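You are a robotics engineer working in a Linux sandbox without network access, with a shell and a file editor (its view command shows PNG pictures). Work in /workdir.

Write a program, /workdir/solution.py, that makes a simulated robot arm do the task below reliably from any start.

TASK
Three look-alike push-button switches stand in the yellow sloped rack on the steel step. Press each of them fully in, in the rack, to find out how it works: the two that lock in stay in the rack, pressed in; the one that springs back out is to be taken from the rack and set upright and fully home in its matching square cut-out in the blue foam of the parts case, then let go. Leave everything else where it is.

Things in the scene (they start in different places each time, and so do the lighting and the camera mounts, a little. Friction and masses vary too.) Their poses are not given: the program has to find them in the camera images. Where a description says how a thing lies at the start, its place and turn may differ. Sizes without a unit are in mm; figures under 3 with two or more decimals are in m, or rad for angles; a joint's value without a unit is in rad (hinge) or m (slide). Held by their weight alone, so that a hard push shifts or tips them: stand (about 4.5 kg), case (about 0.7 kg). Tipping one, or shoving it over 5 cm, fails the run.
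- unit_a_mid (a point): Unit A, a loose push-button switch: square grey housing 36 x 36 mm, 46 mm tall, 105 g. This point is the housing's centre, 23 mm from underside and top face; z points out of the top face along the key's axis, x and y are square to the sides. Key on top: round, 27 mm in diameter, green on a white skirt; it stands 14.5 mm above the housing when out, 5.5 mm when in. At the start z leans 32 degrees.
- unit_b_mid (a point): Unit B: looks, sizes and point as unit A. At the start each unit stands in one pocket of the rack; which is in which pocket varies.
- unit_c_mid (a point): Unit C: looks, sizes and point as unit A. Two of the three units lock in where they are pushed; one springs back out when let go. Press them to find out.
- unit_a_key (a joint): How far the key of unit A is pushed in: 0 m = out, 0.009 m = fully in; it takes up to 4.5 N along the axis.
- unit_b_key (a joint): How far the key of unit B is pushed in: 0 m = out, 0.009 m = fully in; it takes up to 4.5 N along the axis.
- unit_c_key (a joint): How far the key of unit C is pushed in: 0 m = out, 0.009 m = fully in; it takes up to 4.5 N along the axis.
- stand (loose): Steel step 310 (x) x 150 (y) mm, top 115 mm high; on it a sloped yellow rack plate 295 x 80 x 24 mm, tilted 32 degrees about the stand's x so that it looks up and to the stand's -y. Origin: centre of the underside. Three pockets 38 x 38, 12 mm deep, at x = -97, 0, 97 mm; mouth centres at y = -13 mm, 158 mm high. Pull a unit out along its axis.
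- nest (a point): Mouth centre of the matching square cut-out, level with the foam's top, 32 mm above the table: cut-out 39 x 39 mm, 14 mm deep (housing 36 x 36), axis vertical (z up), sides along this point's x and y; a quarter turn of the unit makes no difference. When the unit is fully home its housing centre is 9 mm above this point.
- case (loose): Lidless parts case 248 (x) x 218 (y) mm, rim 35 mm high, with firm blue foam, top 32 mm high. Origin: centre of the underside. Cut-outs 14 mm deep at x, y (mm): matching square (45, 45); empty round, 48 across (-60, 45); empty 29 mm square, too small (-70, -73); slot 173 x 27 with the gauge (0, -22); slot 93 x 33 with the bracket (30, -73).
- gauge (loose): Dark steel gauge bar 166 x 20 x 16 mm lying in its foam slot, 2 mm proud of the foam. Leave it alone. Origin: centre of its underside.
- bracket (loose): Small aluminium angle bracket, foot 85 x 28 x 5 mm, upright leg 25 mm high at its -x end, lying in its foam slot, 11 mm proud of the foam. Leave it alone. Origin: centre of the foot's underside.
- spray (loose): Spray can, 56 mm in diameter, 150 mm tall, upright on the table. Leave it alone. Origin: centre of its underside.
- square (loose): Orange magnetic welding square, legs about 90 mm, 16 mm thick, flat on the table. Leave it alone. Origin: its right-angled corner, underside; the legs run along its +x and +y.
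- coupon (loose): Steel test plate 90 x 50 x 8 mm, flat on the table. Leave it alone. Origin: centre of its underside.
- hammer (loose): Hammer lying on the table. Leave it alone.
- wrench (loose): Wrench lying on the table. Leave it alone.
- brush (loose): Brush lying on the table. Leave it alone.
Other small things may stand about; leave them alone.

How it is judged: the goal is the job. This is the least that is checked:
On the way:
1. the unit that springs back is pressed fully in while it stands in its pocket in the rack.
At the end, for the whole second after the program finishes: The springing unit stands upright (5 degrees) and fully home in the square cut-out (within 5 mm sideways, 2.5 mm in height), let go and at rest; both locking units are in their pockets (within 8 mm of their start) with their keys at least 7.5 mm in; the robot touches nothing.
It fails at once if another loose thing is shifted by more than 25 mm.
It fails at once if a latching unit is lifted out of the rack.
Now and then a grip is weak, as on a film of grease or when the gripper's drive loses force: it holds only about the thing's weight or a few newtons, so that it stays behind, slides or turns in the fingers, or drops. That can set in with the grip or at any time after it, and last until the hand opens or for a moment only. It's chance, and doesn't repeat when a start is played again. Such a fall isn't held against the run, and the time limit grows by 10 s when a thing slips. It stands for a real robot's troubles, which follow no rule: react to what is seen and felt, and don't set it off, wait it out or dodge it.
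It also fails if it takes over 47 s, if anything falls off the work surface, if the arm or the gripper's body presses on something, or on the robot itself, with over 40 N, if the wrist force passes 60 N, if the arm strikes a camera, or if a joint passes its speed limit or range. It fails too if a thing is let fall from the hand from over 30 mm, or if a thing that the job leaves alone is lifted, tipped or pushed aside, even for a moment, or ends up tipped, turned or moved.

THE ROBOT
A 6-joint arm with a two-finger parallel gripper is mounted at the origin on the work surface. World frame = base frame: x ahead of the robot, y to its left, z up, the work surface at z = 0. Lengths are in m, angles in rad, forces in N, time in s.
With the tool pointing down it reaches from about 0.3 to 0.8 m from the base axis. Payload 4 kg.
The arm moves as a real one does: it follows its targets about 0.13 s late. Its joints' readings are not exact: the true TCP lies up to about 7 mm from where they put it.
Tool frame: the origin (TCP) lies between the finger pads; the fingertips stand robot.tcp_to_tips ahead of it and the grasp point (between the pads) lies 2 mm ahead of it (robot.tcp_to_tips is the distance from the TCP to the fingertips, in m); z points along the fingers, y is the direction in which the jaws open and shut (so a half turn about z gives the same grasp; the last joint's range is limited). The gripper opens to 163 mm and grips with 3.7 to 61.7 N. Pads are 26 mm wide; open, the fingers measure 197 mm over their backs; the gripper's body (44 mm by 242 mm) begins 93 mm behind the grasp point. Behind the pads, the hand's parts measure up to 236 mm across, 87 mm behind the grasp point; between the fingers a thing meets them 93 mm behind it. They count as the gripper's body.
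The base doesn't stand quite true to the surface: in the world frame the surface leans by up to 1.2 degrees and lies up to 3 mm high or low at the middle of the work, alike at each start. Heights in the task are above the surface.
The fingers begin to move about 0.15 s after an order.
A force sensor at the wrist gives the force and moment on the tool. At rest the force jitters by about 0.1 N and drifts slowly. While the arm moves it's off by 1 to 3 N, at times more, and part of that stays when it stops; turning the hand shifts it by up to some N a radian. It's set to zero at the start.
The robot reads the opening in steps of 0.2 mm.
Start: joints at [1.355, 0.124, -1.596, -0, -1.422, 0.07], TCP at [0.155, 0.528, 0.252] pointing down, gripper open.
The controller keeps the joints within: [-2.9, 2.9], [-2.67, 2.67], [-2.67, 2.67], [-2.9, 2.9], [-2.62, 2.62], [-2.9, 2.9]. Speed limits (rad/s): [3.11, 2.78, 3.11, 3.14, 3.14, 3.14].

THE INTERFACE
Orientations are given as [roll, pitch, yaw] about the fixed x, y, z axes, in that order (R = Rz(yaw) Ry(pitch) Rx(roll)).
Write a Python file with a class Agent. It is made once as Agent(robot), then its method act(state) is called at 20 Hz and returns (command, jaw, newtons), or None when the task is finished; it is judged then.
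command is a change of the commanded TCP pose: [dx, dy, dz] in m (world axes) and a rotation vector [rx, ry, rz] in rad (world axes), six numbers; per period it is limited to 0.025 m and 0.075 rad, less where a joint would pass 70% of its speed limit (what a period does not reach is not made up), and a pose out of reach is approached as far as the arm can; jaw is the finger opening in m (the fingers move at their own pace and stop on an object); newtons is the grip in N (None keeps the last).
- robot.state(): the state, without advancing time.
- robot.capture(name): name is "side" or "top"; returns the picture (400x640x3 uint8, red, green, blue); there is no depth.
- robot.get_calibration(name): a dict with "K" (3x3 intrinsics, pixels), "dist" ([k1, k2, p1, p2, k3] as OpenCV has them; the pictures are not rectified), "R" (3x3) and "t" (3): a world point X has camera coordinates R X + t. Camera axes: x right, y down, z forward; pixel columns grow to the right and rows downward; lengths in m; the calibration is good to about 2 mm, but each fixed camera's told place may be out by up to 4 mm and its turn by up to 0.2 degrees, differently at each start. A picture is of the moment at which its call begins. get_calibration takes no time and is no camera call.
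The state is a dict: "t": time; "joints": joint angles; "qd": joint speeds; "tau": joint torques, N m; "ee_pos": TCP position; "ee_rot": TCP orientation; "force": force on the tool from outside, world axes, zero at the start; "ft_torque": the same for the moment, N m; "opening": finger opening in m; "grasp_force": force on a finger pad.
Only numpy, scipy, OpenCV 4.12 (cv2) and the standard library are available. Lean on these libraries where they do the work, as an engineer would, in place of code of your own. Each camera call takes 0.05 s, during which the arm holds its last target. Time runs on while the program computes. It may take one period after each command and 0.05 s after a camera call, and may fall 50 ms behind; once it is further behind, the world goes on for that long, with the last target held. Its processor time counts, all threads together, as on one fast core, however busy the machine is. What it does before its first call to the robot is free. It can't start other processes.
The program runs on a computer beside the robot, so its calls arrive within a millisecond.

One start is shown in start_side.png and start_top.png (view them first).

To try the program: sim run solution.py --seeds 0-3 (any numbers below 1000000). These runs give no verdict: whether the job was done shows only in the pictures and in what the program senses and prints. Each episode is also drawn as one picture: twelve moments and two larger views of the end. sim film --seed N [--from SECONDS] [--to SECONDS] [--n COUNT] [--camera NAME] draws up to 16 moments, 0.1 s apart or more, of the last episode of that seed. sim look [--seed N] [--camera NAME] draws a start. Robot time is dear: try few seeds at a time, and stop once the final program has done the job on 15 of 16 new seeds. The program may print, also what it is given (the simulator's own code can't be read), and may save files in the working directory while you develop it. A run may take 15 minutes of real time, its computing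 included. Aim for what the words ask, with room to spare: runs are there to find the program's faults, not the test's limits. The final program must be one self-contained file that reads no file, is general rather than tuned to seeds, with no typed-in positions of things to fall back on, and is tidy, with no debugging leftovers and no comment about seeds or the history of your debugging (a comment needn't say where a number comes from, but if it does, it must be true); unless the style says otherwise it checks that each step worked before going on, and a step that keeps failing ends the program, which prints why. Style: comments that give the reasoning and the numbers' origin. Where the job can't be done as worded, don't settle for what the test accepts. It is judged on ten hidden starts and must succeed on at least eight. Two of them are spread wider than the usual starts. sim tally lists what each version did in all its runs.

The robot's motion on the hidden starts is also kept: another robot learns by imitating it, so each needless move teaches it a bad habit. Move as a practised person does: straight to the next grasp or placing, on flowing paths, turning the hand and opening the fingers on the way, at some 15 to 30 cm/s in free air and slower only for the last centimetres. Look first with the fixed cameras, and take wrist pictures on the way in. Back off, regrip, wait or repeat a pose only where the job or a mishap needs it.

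View /workdir/start_side.png

View /workdir/start_top.png

```bash
cd /workdir; ls -la; sim --help; sim run --help; sim look --help; sim film --help; nproc; python3 -c "import cv2,scipy,numpy;print(cv2.__version__,scipy.__version__,numpy.__version__)"; python3 -c "import matplotlib"
```

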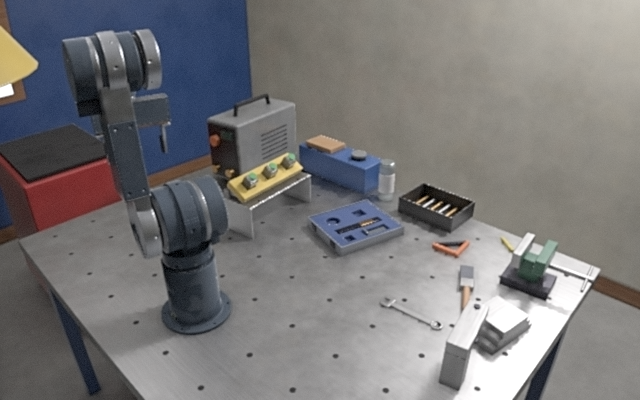

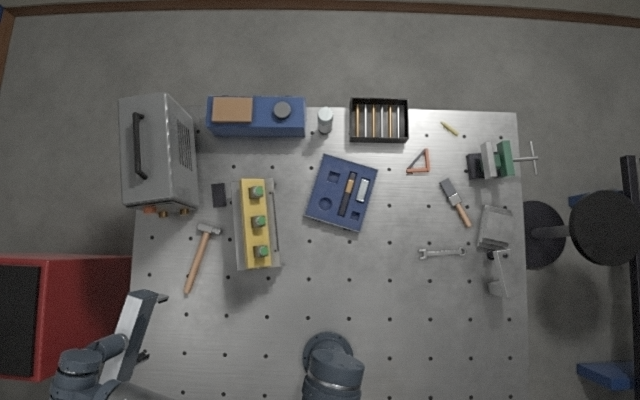

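```text
total 668
drwxr-xr-x  3 agent agent   4096 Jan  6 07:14 .
drwxr-xr-x 23 root  root    4096 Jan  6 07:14 ..
drwxr-xr-x  2 agent agent   4096 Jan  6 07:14 pics
-rw-r--r--  1 agent agent 343768 Jan  1  1970 start_side.png
-rw-r--r--  1 agent agent 325812 Jan  1  1970 start_top.png
usage: sim [-h] {run,look,film,tally} ...

positional arguments:
  {run,look,film,tally}

options:
  -h, --help            show this help message and exit
usage: sim run [-h] [--seeds SEEDS] [--film] program

positional arguments:
  program

options:
  -h, --help     show this help message and exit
  --seeds SEEDS
  --film
usage: sim look [-h] [--seed SEED] [--camera CAMERA]

options:
  -h, --help       show this help message and exit
  --seed SEED
  --camera CAMERA
usage: sim film [-h] [--seed SEED] [--from START] [--to STOP] [--n N]
                [--camera CAMERA]

options:
  -h, --help       show this help message and exit
  --seed SEED
  --from START
  --to STOP
  --n N
  --camera CAMERA
4
4.12.0 1.16.1 2.3.5
Traceback (most recent call last):
  File "<string>", line 1, in <module>
    import matplotlib
ModuleNotFoundError: No module named 'matplotlib'
```

```bash
cd /workdir; mkdir -p dev; cat > dev/grab.py <<'E'
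import numpy as np, cv2, pickle, time, os
class Agent:
    def __init__(s, robot):
        s.r=robot
        d={}
        for n in ('side','top'):
            d[n+'_cal']=robot.get_calibration(n)
            d[n]=[robot.capture(n) for _ in range(3)]
        d['state']=robot.state(); d['tips']=robot.tcp_to_tips
        print(d['side_cal'],d['top_cal'],d['state'],d['tips'],[a for a in dir(robot) if a[0]!='_'])
        k=len([f for f in os.listdir('/workdir/dev') if f.endswith('.pkl')])
        pickle.dump(d,open('/workdir/dev/s%d.pkl'%k,'wb'))
    def act(s,st): return None
E
time sim run dev/grab.py --seeds 0-0; ls dev pics; sim look --seed 1; sim tally
```

```text
seed 0: ran (1.6 s)
  peaks (forces smoothed over 0.04 s; joint_speed as a share of its limit): {'wrist_N': 0.02, 'joint_speed': 0.0}
  printed:
    {'K': array([[481.93312585,   0.        , 324.36129351],
           [  0.        , 481.93312585, 197.51798635],
           [  0.        ,   0.        ,   1.        ]]), 'dist': array([-0.12120821,  0.        ,  0.        ,  0.        ,  0.        ]), 'R': array([[ 6.78709948e-01, -7.34406045e-01, -7.53114753e-04],
           [-3.34536103e-01, -3.08252229e-01, -8.90542621e-01],
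           [ 6.53787734e-01,  6.04672080e-01, -4.54899191e-01]]), 't': array([-0.35495061,  0.30166065,  1.24500567])} {'K': array([[344.41217328,   0.        , 319.97157524],
           [  0.        , 344.41217328, 202.37228332],
           [  0.        ,   0.        ,   1.        ]]), 'dist': array([-0.06360715,  0.        ,  0.        ,  0.        ,  0.        ]), 'R': array([[-0.00592256, -0.9999637 , -0.00612488],
           [-0.99244465,  0.00662843, -0.12251398],
           [ 0.12255013,  0.00535301, -0.99244789]]), 't': array([0.0225421 , 0.55153442, 1.20359303])} {'t': 0.3, 'joints': array([ 1.35529710e+00,  1.24352640e-01, -1.59704844e+00,  5.15922220e-05,
           -1.42179335e+00,  7.03031830e-02]), 'qd': array([-2.23276746e-03,  4.95415288e-05,  2.55149944e-03,  3.93548962e-04,
           -1.86458474e-03, -3.27336328e-03]), 'tau': array([-2.02619539e-01, -2.89846085e+01,  2.34564165e+01, -8.06745626e-01,
            4.13449497e-03, -2.87914917e-03]), 'ee_pos': array([0.15492282, 0.52721073, 0.25166307]), 'ee_rot': array([3.14153102e+00, 1.60139529e-03, 1.28498616e+00]), 'force': array([-0.06841734,  0.02574324, -0.04523762]), 'ft_torque': array([ 0.01436513, -0.00057226,  0.00141459]), 'grasp_force': 0.0, 'opening': 0.163386} 0.014 ['PlanningError', 'capture', 'get_calibration', 'state', 'tcp_to_tips']
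1 run
dev:
grab.py
s0.pkl

pics:
picture: /workdir/pics/look_1.png
version 1, dev/grab.py: 1 runs, on seeds 0; peak wrist force 0 N, highest fall 0 mm, largest shift of a thing to be left alone 0 mm
The program as it stands hasn't run.

real	0m3.035s
user	0m0.025s
sys	0m0.000s
```

```bash
cd /workdir; sim run dev/grab.py --seeds 1-11 >/dev/null; ls dev pics; python3 -c "
import cv2;print(cv2.imread('pics/look_1.png').shape)"
cat > dev/mont.py <<'E'
import pickle,cv2,numpy as np
D=[pickle.load(open(f'dev/s{i}.pkl','rb')) for i in range(12)]
for n in ('top','side'):
    ims=[cv2.resize(d[n][0][60:330,130:490] if n=='top' else d[n][0][80:350,140:500],None,fx=1.4,fy=1.4,interpolation=cv2.INTER_CUBIC)[...,::-1] for d in D]
    cv2.imwrite(f'dev/m_{n}.png',np.vstack([np.hstack(ims[i*4:i*4+4]) for i in range(3)]))
for d in D:
    for n in ('top','side'):
        c=d[n+'_cal'];print(n,(-c['R'].T@c['t']).round(3),c['K'][0,0].round(1),end=' ')
    print(np.std(np.array(d['top'],float),axis=0).mean(), d['state']['ee_pos'])
E
python3 dev/mont.py
```

View /workdir/dev/m_top.png

View /workdir/dev/m_side.png

```text
dev:
grab.py
s0.pkl
s1.pkl
s10.pkl
s11.pkl
s2.pkl
s3.pkl
s4.pkl
s5.pkl
s6.pkl
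s7.pkl
s8.pkl
s9.pkl

pics:
look_1.png
(400, 640, 3)
top [0.4   0.012 1.262] 344.4 side [-0.472 -0.921  0.835] 481.9 1.4592336392824037 [0.15492282 0.52721073 0.25166307]
top [0.385 0.022 1.285] 344.4 side [-0.473 -0.906  0.849] 481.9 1.3535592697866115 [0.15492039 0.52721012 0.25166749]
top [0.395 0.04  1.288] 344.4 side [-0.477 -0.904  0.87 ] 481.9 1.4088530330854299 [0.15492102 0.52721025 0.25166285]
top [0.408 0.023 1.289] 344.4 side [-0.493 -0.899  0.835] 481.9 1.2527917659598393 [0.1549181  0.52721254 0.25166294]
top [0.386 0.009 1.289] 344.4 side [-0.457 -0.933  0.863] 481.9 1.2180604421702517 [0.15492047 0.52721048 0.25166391]
top [0.394 0.035 1.276] 344.4 side [-0.488 -0.909  0.853] 481.9 1.4167375459373668 [0.15491748 0.52721415 0.25166545]
top [0.382 0.014 1.268] 344.4 side [-0.49  -0.926  0.854] 481.9 1.220582796445999 [0.15492182 0.52720883 0.25166648]
top [0.422 0.008 1.277] 344.4 side [-0.471 -0.922  0.846] 481.9 1.2907244229838797 [0.15491965 0.52721392 0.25166879]
top [0.416 0.032 1.279] 344.4 side [-0.457 -0.918  0.872] 481.9 1.6623272760506516 [0.1549183  0.52721017 0.25166373]
top [0.393 0.021 1.289] 344.4 side [-0.459 -0.905  0.858] 481.9 1.3704915261654127 [0.15491959 0.52720919 0.25166645]
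top [0.392 0.015 1.295] 344.4 side [-0.466 -0.923  0.875] 481.9 1.3767315551548562 [0.15491886 0.52720935 0.25166546]
top [0.421 0.014 1.295] 344.4 side [-0.455 -0.904  0.872] 481.9 1.46134761085091 [0.15492466 0.52720983 0.25166576]
```

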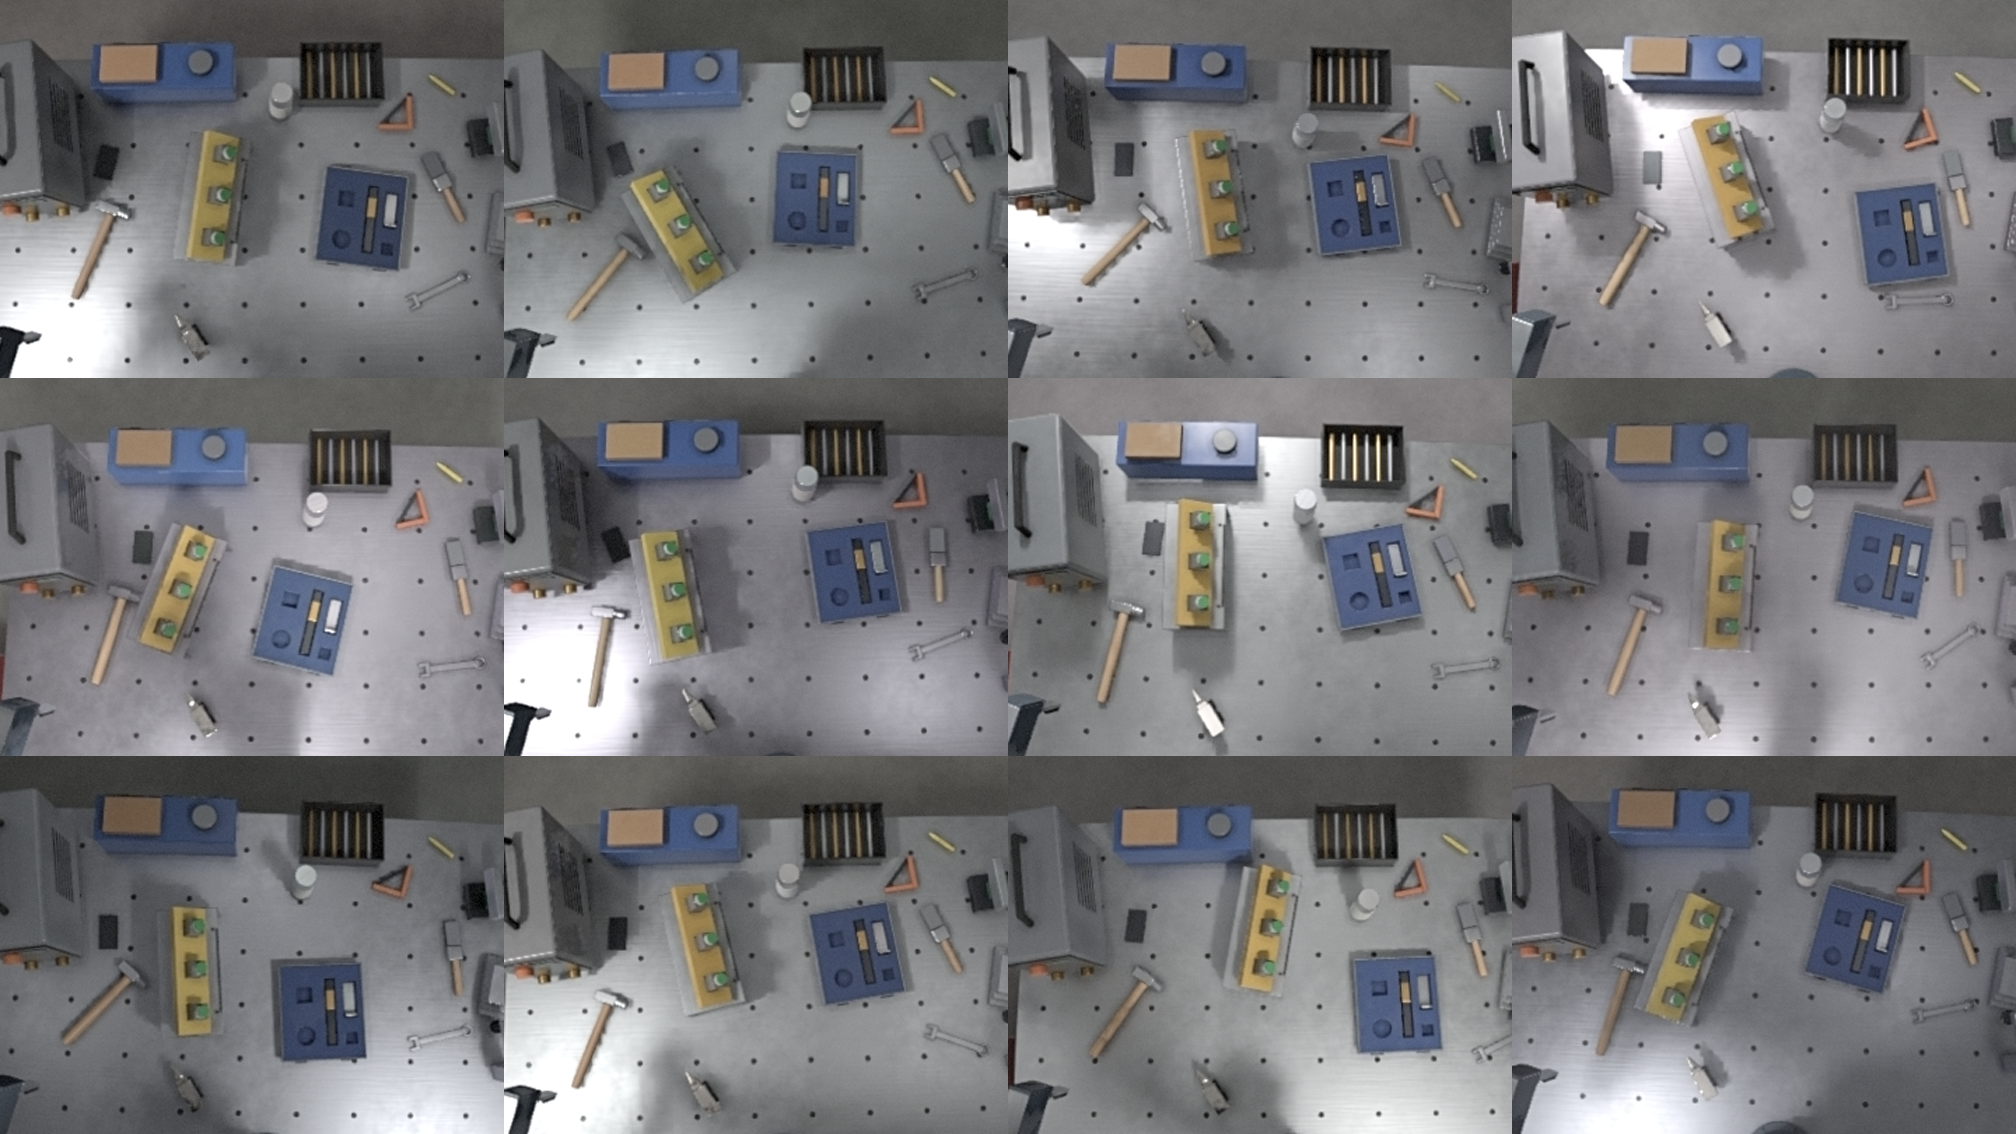

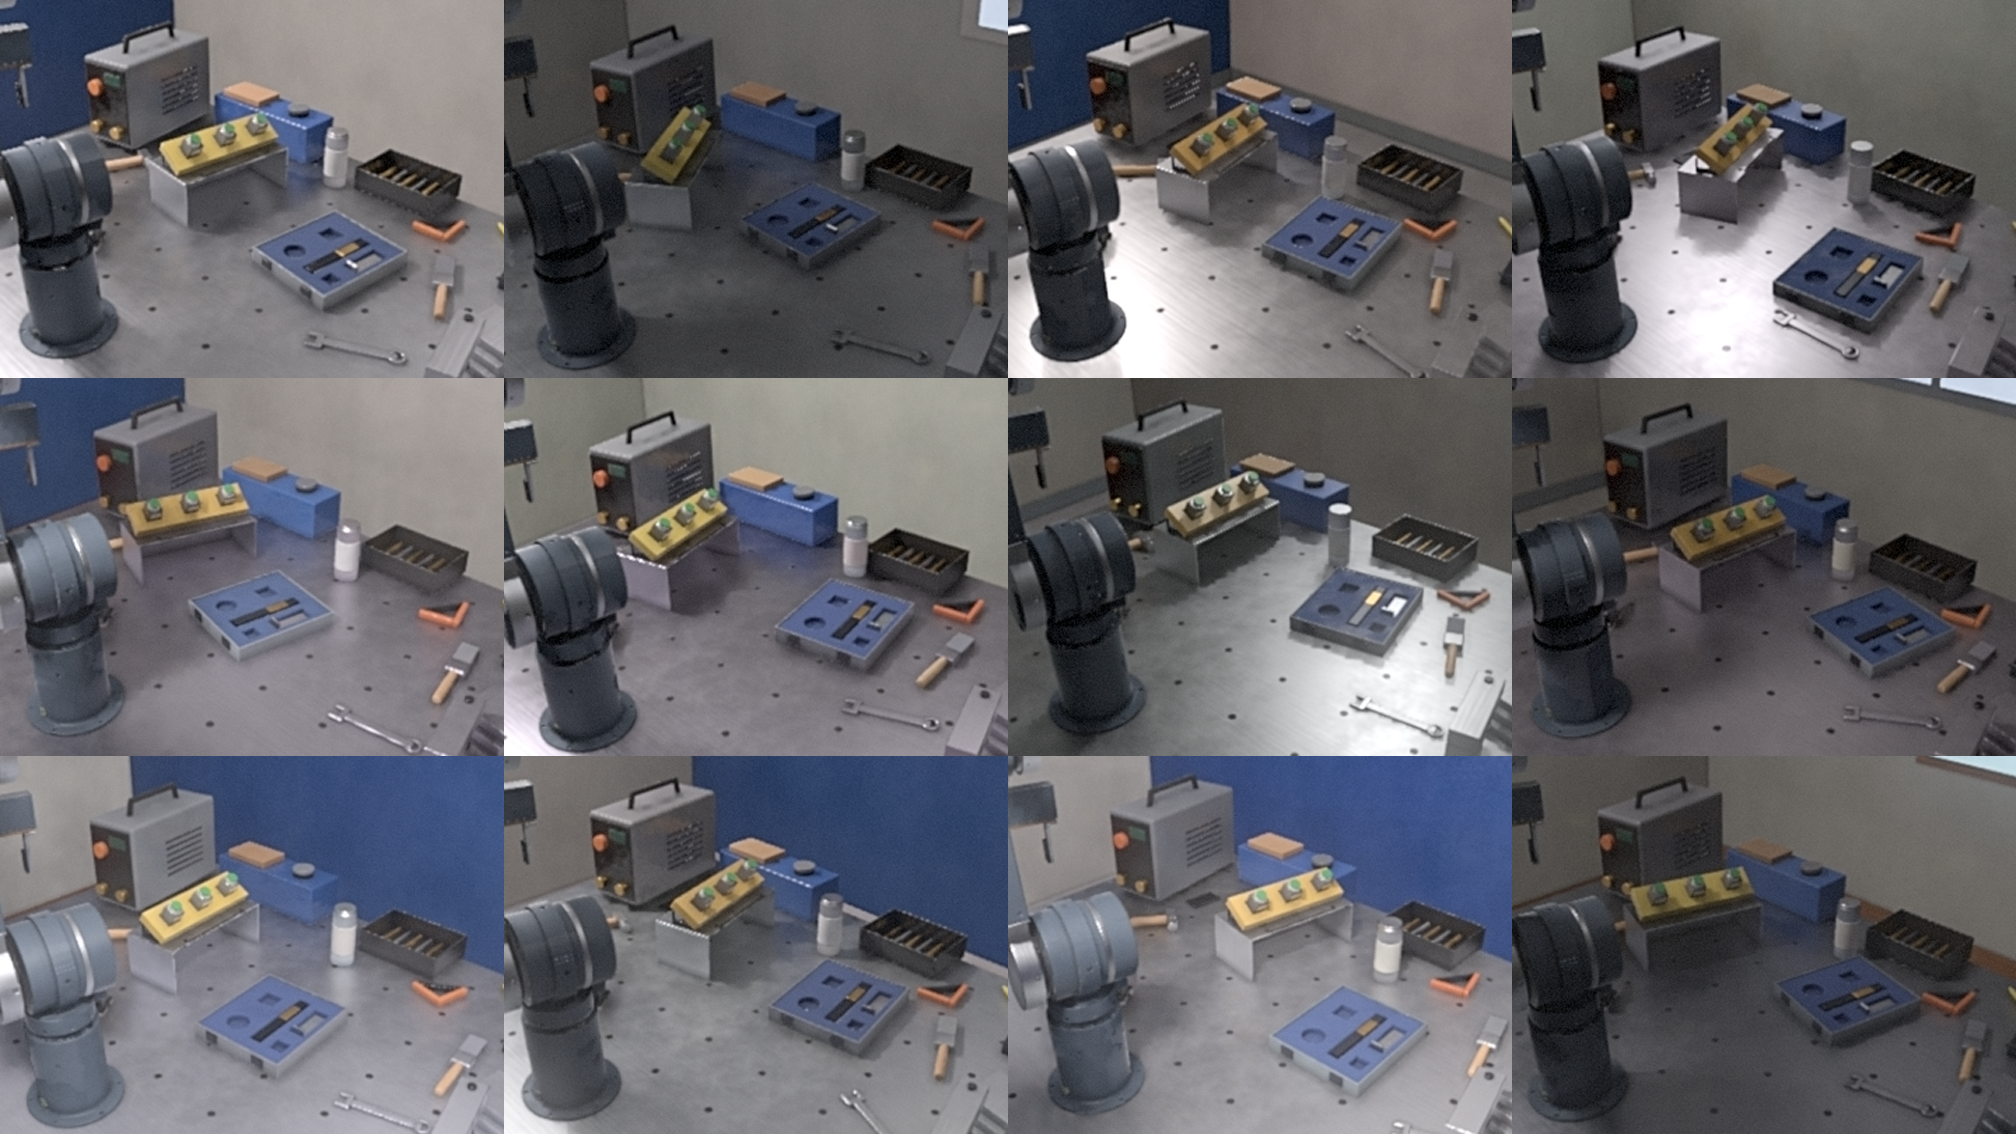

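```bash
cd /workdir; cat > dev/zoom.py <<'E'
import pickle,cv2,numpy as np
rows=[]
for i,cs in ((0,[(285,200),(390,215),(300,185),(378,265)]),(2,[(282,197),(378,207),(295,175),(370,255)])):
    d=pickle.load(open(f'dev/s{i}.pkl','rb'))
    r=[]
    for n,(x,y) in zip(('top','top','side','side'),cs):
        im=np.mean(d[n],0).astype(np.uint8)
        r.append(cv2.resize(im[y-55:y+55,x-60:x+60,::-1],None,fx=8,fy=8,interpolation=cv2.INTER_NEAREST))
    cv2.imwrite(f'dev/z{i}.png',np.vstack([np.hstack(r[:2]),np.hstack(r[2:])]))
E
python3 dev/zoom.py
```

View /workdir/dev/z0.png

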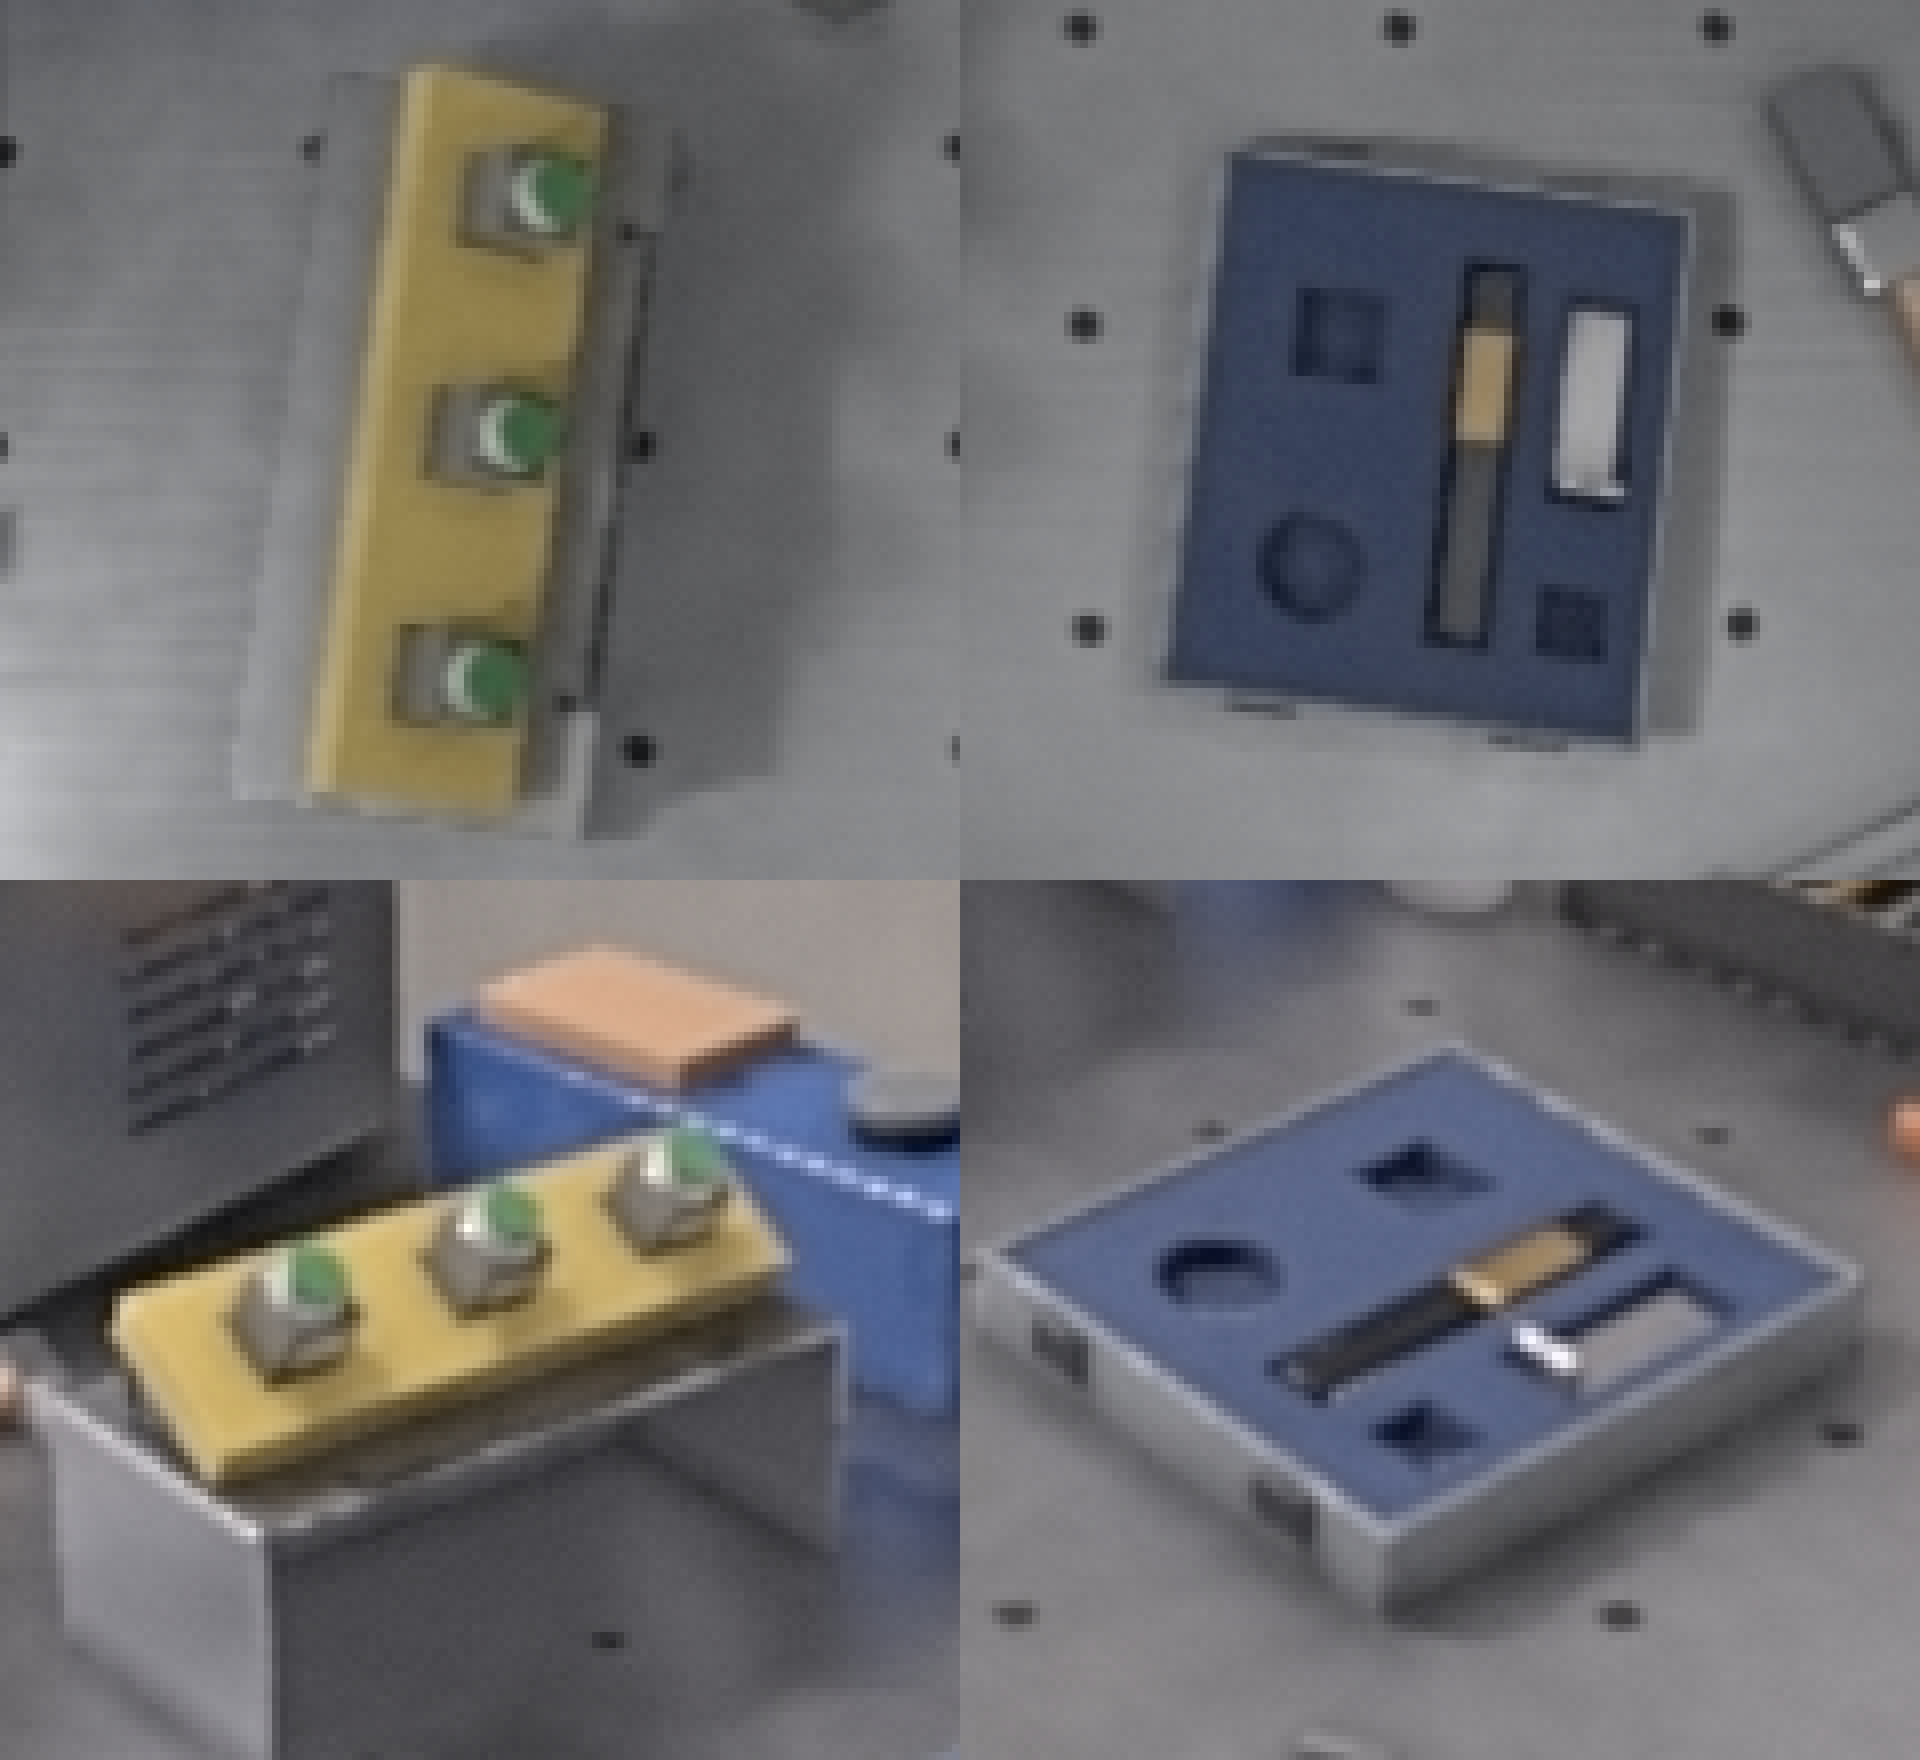

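```bash
cd /workdir; cat > dev/per.py <<'E'
import itertools
import cv2, numpy as np
from scipy.ndimage import map_coordinates
from scipy.optimize import least_squares
from scipy.spatial.transform import Rotation as Rot
cv2.setNumThreads(1)
class Camera:
    def __init__(s, cal):
        s.K,s.dist,s.R,s.t=[np.array(cal[k],float) for k in ("K","dist","R","t")]
        s.rvec=cv2.Rodrigues(s.R)[0]; s.pos=-s.R.T@s.t
    def project(s,P):
        return cv2.projectPoints(np.asarray(P,float).reshape(-1,1,3),s.rvec,s.t,s.K,s.dist)[0].reshape(-1,2)
    def rays(s,uv):
        n=cv2.undistortPoints(np.asarray(uv,float).reshape(-1,1,2),s.K,s.dist).reshape(-1,2)
        d=np.c_[n,np.ones(len(n))]@s.R
        return d/np.linalg.norm(d,axis=1)[:,None]
    def at_height(s,uv,z):
        d=s.rays(uv); return s.pos+d*((z-s.pos[2])/d[:,2])[:,None]
def balance(im,cam):
    g=np.array([[x,y,0] for x in np.linspace(.2,.7,25) for y in np.linspace(-.35,.35,25)])
    uv=np.round(cam.project(g)).astype(int); px=im[uv[:,1].clip(0,399),uv[:,0].clip(0,639)]+1
    gain=np.median(px[:,1:2]/px,axis=0)
    return (im*gain).astype(np.float32)
def green(im): return np.minimum(im[...,1]-im[...,0],im[...,1]-im[...,2])
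def blob(g,uv,r=6):
    x,y=np.round(uv).astype(int); w=g[y-r:y+r+1,x-r:x+r+1]
    pk=np.sort(w.ravel())[-8:].mean()
    w=np.clip((w/pk-.2)/.6,0,1); yy,xx=np.mgrid[-r:r+1,-r:r+1]
    return np.array([x+(w*xx).sum()/w.sum(),y+(w*yy).sum()/w.sum()]),w.sum(),pk
def keys(im,cam):
    g=green(im); m=(cv2.GaussianBlur(g/(im[...,1]+20),(0,0),.8)>.12).astype(np.uint8)
    n,l,st,c=cv2.connectedComponentsWithStats(m)
    c=c[1:][(st[1:,4]>12)&(st[1:,4]<130)]
    P=cam.at_height(c,.199)
    best=min((np.linalg.norm((P[i]+P[k])/2-P[j])+abs(np.linalg.norm(P[i]-P[k])-.194),(i,j,k)) for i,j,k in itertools.permutations(range(len(P)),3) if P[i,0]<P[k,0])
    return [blob(g,c[i]) for i in best[1]]
def tri(cams,uvs):
    A=np.zeros((3,3));b=np.zeros(3)
    for c,uv in zip(cams,uvs):
        d=c.rays(uv)[0];M=np.eye(3)-np.outer(d,d);A+=M;b+=M@c.pos
    return np.linalg.solve(A,b)
def Rz(a): return Rot.from_euler('z',a).as_matrix()
def blue(im): return im[...,2]-(im[...,0]+im[...,1])/2
def case_rough(im,cam):
    m=(blue(im)/(im[...,2]+10)>.13).astype(np.uint8)
    m=cv2.morphologyEx(m,cv2.MORPH_OPEN,np.ones((3,3),np.uint8))
    out=[]
    for c in cv2.findContours(m,cv2.RETR_EXTERNAL,cv2.CHAIN_APPROX_NONE)[0]:
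        if cv2.contourArea(c)<1000: continue
        P=cam.at_height(c,.032)
        (x,y),(w,h),a=cv2.minAreaRect(P[:,:2].astype(np.float32))
        if w<h: w,h,a=h,w,a+90
        out.append((abs(w-.24)+abs(h-.21),x,y,np.radians((a+90)%180-90),w,h))
    return min(out)
def edges(f,cam,p,hw,z0):
    x,y,a=p;R=Rz(a);res=[]
    for k,(n,t,h,l) in enumerate([((1,0,0),(0,1,0),hw[0],hw[1]),((-1,0,0),(0,1,0),hw[0],hw[1]),((0,1,0),(1,0,0),hw[1],hw[0]),((0,-1,0),(1,0,0),hw[1],hw[0])]):
        n=np.array(n,float);t=np.array(t,float)
        L=n*h+np.linspace(-.85,.85,30)[:,None]*l*t
        near=(cam.pos-(R@(n*h)+[x,y,0]))@(R@n)>0
        z=z0+(.035 if near else .032)
        P=L@R.T+[x,y,z]; uv=cam.project(P); tg=cam.project(P+R@t*.001)-uv
        nn=np.c_[tg[:,1],-tg[:,0]];nn/=np.linalg.norm(nn,axis=1)[:,None]
        nn*=np.sign(((cam.project(P+R@n*.001)-uv)*nn).sum(1))[:,None]
        s=np.linspace(-2.5,2.5,21);Q=uv[:,None]+s[None,:,None]*nn[:,None]
        v=map_coordinates(f,[Q[...,1],Q[...,0]],order=1)
        hi=v[:,:3].mean(1);lo=v[:,-3:].mean(1)
        off=np.trapezoid(np.clip((v-lo[:,None])/(hi-lo)[:,None],-.2,1.2),s,axis=1)-2.5
        res.append((k,cam.at_height(uv+off[:,None]*nn,z)))
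    return res
def case_fit(im,cam,p,z0=0):
    f=blue(im);hw=np.array([.12,.105]);p=np.array(p)
    for it in range(4):
        E=edges(f,cam,p,hw,z0)
        def r(q):
            o=[]
            for k,P in E:
                L=(P-[q[0],q[1],0])@Rz(q[2]); o.append(L[:,k//2]*(1-2*(k%2))-q[3+k//2])
            return np.concatenate(o)*1e3
        s=least_squares(r,[*p,*hw],loss='soft_l1',f_scale=.5);p=s.x[:3];hw=s.x[3:]
    return p,hw,np.std(s.fun)
if __name__=='__main__':
    import pickle
    np.set_printoptions(suppress=True,precision=1,linewidth=200)
    for i in range(12):
        d=pickle.load(open(f'dev/s{i}.pkl','rb'))
        C=[Camera(d[n+'_cal']) for n in('top','side')];I=[balance(np.mean(d[n][:2],0),c) for n,c in zip(('top','side'),C)]
        K=[keys(a,c) for a,c in zip(I,C)]
        P=np.array([tri(C,[K[0][j][0],K[1][j][0]]) for j in range(3)])
        print(i,'keys',P[1]*1e3,'z',P[:,2]*1e3,'sp',np.linalg.norm(np.diff(P,axis=0),axis=1)*1e3,'mid',(P[1]-P[[0,2]].mean(0))*1e3,'res',(C[0].project(P)-[k[0] for k in K[0]]).mean(0),np.array([k[1] for k in K[0]+K[1]]))
        r=case_rough(I[0],C[0])
        for a,c in zip(I,C):
            p,hw,s=case_fit(a,c,r[1:4]);print('    case',p[:2]*1e3,round(np.degrees(p[2]),2),hw*2e3,round(s,2),end='')
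        print('   yaw keys',[round(np.degrees(np.arctan2(*(lambda Q:(Q[2]-Q[0])[1::-1])(c.at_height([k[0] for k in kk],.199)))),2) for c,kk in zip(C,K)])
E
python3 dev/per.py
```

```text
0 keys [542.9 112.1 194. ] z [193.7 194.  190.9] sp [96.9 97.9] mid [-0.5 -0.2  1.7] res [-0.3  0.4] [46.6 44.1 41.6 32.1 31.7 27.8]
    case [ 503.7 -225.7] -8.17 [238.1 209.1] 0.17    case [ 495.6 -230.6] -8.65 [234.4 212.1] 1.12   yaw keys [np.float64(-7.48), np.float64(-8.87)]
1 keys [488.8 224.  194.2] z [195.2 194.2 194.7] sp [97.2 97.1] mid [ 0.2 -0.2 -0.7] res [ 1.  -1.1] [46.5 44.2 42.  31.5 29.1 34. ]
    case [553. -86.] -4.02 [238.8 210.2] 0.23    case [551.7 -96.6] -4.18 [235.1 209.4] 3.5   yaw keys [np.float64(30.43), np.float64(30.32)]
2 keys [559.7 132.8 201.6] z [201.3 201.6 202.5] sp [97.1 96.2] mid [ 0.4  0.1 -0.3] res [-0.6  0.6] [45.6 41.4 40.8 24.6 21.7 24.6]
    case [ 548.7 -193. ] 7.26 [239.1 209.6] 0.17    case [ 549.  -187.9] 7.02 [240.  212.6] 0.23   yaw keys [np.float64(9.89), np.float64(10.23)]
3 keys [587.  141.1 194.5] z [195.  194.5 194.5] sp [97.5 96.7] mid [ 0.5 -0.1 -0.3] res [-0.  0.] [50.8 46.9 44.3 33.  27.3 28.4]
    case [ 450.2 -274.9] 7.85 [238.7 209.6] 0.17    case [ 447.2 -275.2] 7.46 [236.1 210.6] 0.26   yaw keys [np.float64(20.8), np.float64(21.06)]
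4 keys [500.9 222.8 200.3] z [201.  200.3 198.4] sp [96.5 97.3] mid [-0.5 -0.2  0.6] res [-0.4  0.4] [41.1 42.5 38.7 38.3 37.8 32.6]
    case [445.6 -58.2] -13.24 [236.9 208.9] 0.21    case [445.1 -56.3] -13.3 [234.6 211.2] 1.77   yaw keys [np.float64(-19.54), np.float64(-21.16)]
5 keys [498.3 229.6 202. ] z [201.9 202.  204.9] sp [96.5 96.3] mid [ 0.   0.4 -1.4] res [-0.1  0.1] [52.  52.1 48.1 33.9 31.1 40.8]
    case [ 555.5 -195.6] 6.79 [238.8 209. ] 0.17    case [ 558.2 -194.7] 6.5 [237.1 212.6] 0.41   yaw keys [np.float64(10.71), np.float64(11.38)]
Traceback (most recent call last):
  File "/workdir/dev/per.py", line 88, in <module>
    K=[keys(a,c) for a,c in zip(I,C)]
       ~~~~^^^^^
  File "/workdir/dev/per.py", line 34, in keys
    P=cam.at_height(c,.199)
  File "/workdir/dev/per.py", line 18, in at_height
    d=s.rays(uv); return s.pos+d*((z-s.pos[2])/d[:,2])[:,None]
  File "/workdir/dev/per.py", line 14, in rays
    n=cv2.undistortPoints(np.asarray(uv,float).reshape(-1,1,2),s.K,s.dist).reshape(-1,2)
      ~~~~~~~~~~~~~~~~~~~^^^^^^^^^^^^^^^^^^^^^^^^^^^^^^^^^^^^^^^^^^^^^^^^^
cv2.error: OpenCV(4.12.0) /io/opencv/modules/calib3d/src/undistort.dispatch.cpp:347: error: (-215:Assertion failed) CV_IS_MAT(_src) && CV_IS_MAT(_dst) && (_src->rows == 1 || _src->cols == 1) && (_dst->rows == 1 || _dst->cols == 1) && _src->cols + _src->rows - 1 == _dst->rows + _dst->cols - 1 && (CV_MAT_TYPE(_src->type) == CV_32FC2 || CV_MAT_TYPE(_src->type) == CV_64FC2) && (CV_MAT_TYPE(_dst->type) == CV_32FC2 || CV_MAT_TYPE(_dst->type) == CV_64FC2) in function 'cvUndistortPointsInternal'
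```

```bash
cd /workdir; cat > dev/holes.py <<'E'
import sys; sys.path.insert(0,'dev')
from per import *
import pickle
np.set_printoptions(suppress=True,precision=2,linewidth=200)
def holes(im):
    g=im.mean(2); bg=cv2.medianBlur(g.astype(np.uint8),11).astype(float)+1; dk=1-g/bg
    n,l,st,c=cv2.connectedComponentsWithStats((dk>.2).astype(np.uint8)); o=[]
    for k in range(1,n):
        if 3<=st[k,4]<=45 and st[k,2]<10 and st[k,3]<8:
            x,y=np.round(c[k]).astype(int)
            if 6<x<633 and 6<y<393:
                w=np.clip(dk[y-4:y+5,x-5:x+6]-.08,0,1);yy,xx=np.mgrid[-4:5,-5:6]
                if np.abs(dk[y-5:y+6,x-6:x+7][[0,-1]]).max()<.15: o.append([x+(w*xx).sum()/w.sum(),y+(w*yy).sum()/w.sum()])
    return np.array(o)
A=[]
for i in range(12):
    d=pickle.load(open(f'dev/s{i}.pkl','rb'))
    C=[Camera(d[n+'_cal']) for n in('top','side')];H=[holes(np.mean(d[n],0)) for n in('top','side')]
    P=[c.at_height(h,0) for c,h in zip(C,H)]
    D=np.linalg.norm(P[0][:,None]-P[1][None],axis=2);j=D.argmin(1);ok=(D.min(1)<.025)&(np.abs(P[0][:,1])<.6)&(P[0][:,0]<.9)
    X=np.array([tri(C,[H[0][a],H[1][j[a]]]) for a in np.where(ok)[0]])
    s=least_squares(lambda q:(q[0]+q[1]*(X[:,0]-.5)+q[2]*X[:,1]-X[:,2])*1e3,[0,0,0],loss='cauchy')
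    print(i,len(X),s.x*1e3,np.median(abs(s.fun)));A.append(s.x)
    if i==0: print(X*1e3)
print(np.mean(A,0)*1e3,np.std(A,0)*1e3)
d=pickle.load(open('dev/s6.pkl','rb'))
cv2.imwrite('dev/a.png',np.hstack([cv2.resize(d[n][0][120:260,220:420,::-1],None,fx=5,fy=5,interpolation=cv2.INTER_CUBIC) for n in('top','side')]))
E
python3 dev/holes.py
```

View /workdir/dev/a.png

```text
0 20 [ -5.36 -10.08   7.94] 0.1703676516446786
[[ 759.16 -529.89   -0.28]
 [ 703.83 -375.17  -10.15]
 [ 564.21  -73.78   -8.9 ]
 [ 422.    -72.48   -4.69]
 [ 422.44 -374.82   -7.45]
 [ 422.35 -525.18   -8.83]
 [ 282.59  -72.84   -4.04]
 [ 282.22 -223.86   -5.16]
 [ 281.62 -525.02   -7.19]
 [ 283.09  228.64   -1.24]
 [ 282.77   77.86   -3.29]
 [ 141.16 -524.59   -5.8 ]
 [ 142.01  -72.76   -2.35]
 [ 141.75 -223.44   -3.71]
 [ 141.59 -374.13   -4.6 ]
 [   2.41  530.31    4.08]
 [   1.95  379.51    2.63]
 [   1.13 -223.31   -2.09]
 [   1.01 -373.75   -3.46]
 [   1.61  228.87    1.77]]
1 19 [ -6.76 -12.41   8.66] 0.20752412048526125
2 21 [ 4.91 -3.23  7.49] 0.17230430943192265
3 21 [-1.37 -8.98  2.35] 0.15000455160101878
4 20 [ 0.35 -5.85  6.19] 0.20738683644186384
5 18 [ 3.46 -3.63  8.72] 0.2167222828336308
6 22 [ 2.92 -5.31  6.05] 0.2507516460500984
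7 17 [ 5.66 -7.61  7.43] 0.16573083946022985
8 22 [-4.68 -9.24  4.42] 0.1569702285727861
9 20 [-3.04 -5.21  6.75] 0.1568766805677992
10 24 [ 6.77 -7.84  9.  ] 0.2822717886204942
11 23 [ 3.22 -7.13  8.28] 0.18976246377462244
[ 0.51 -7.21  6.94] [4.45 2.6  1.88]
```

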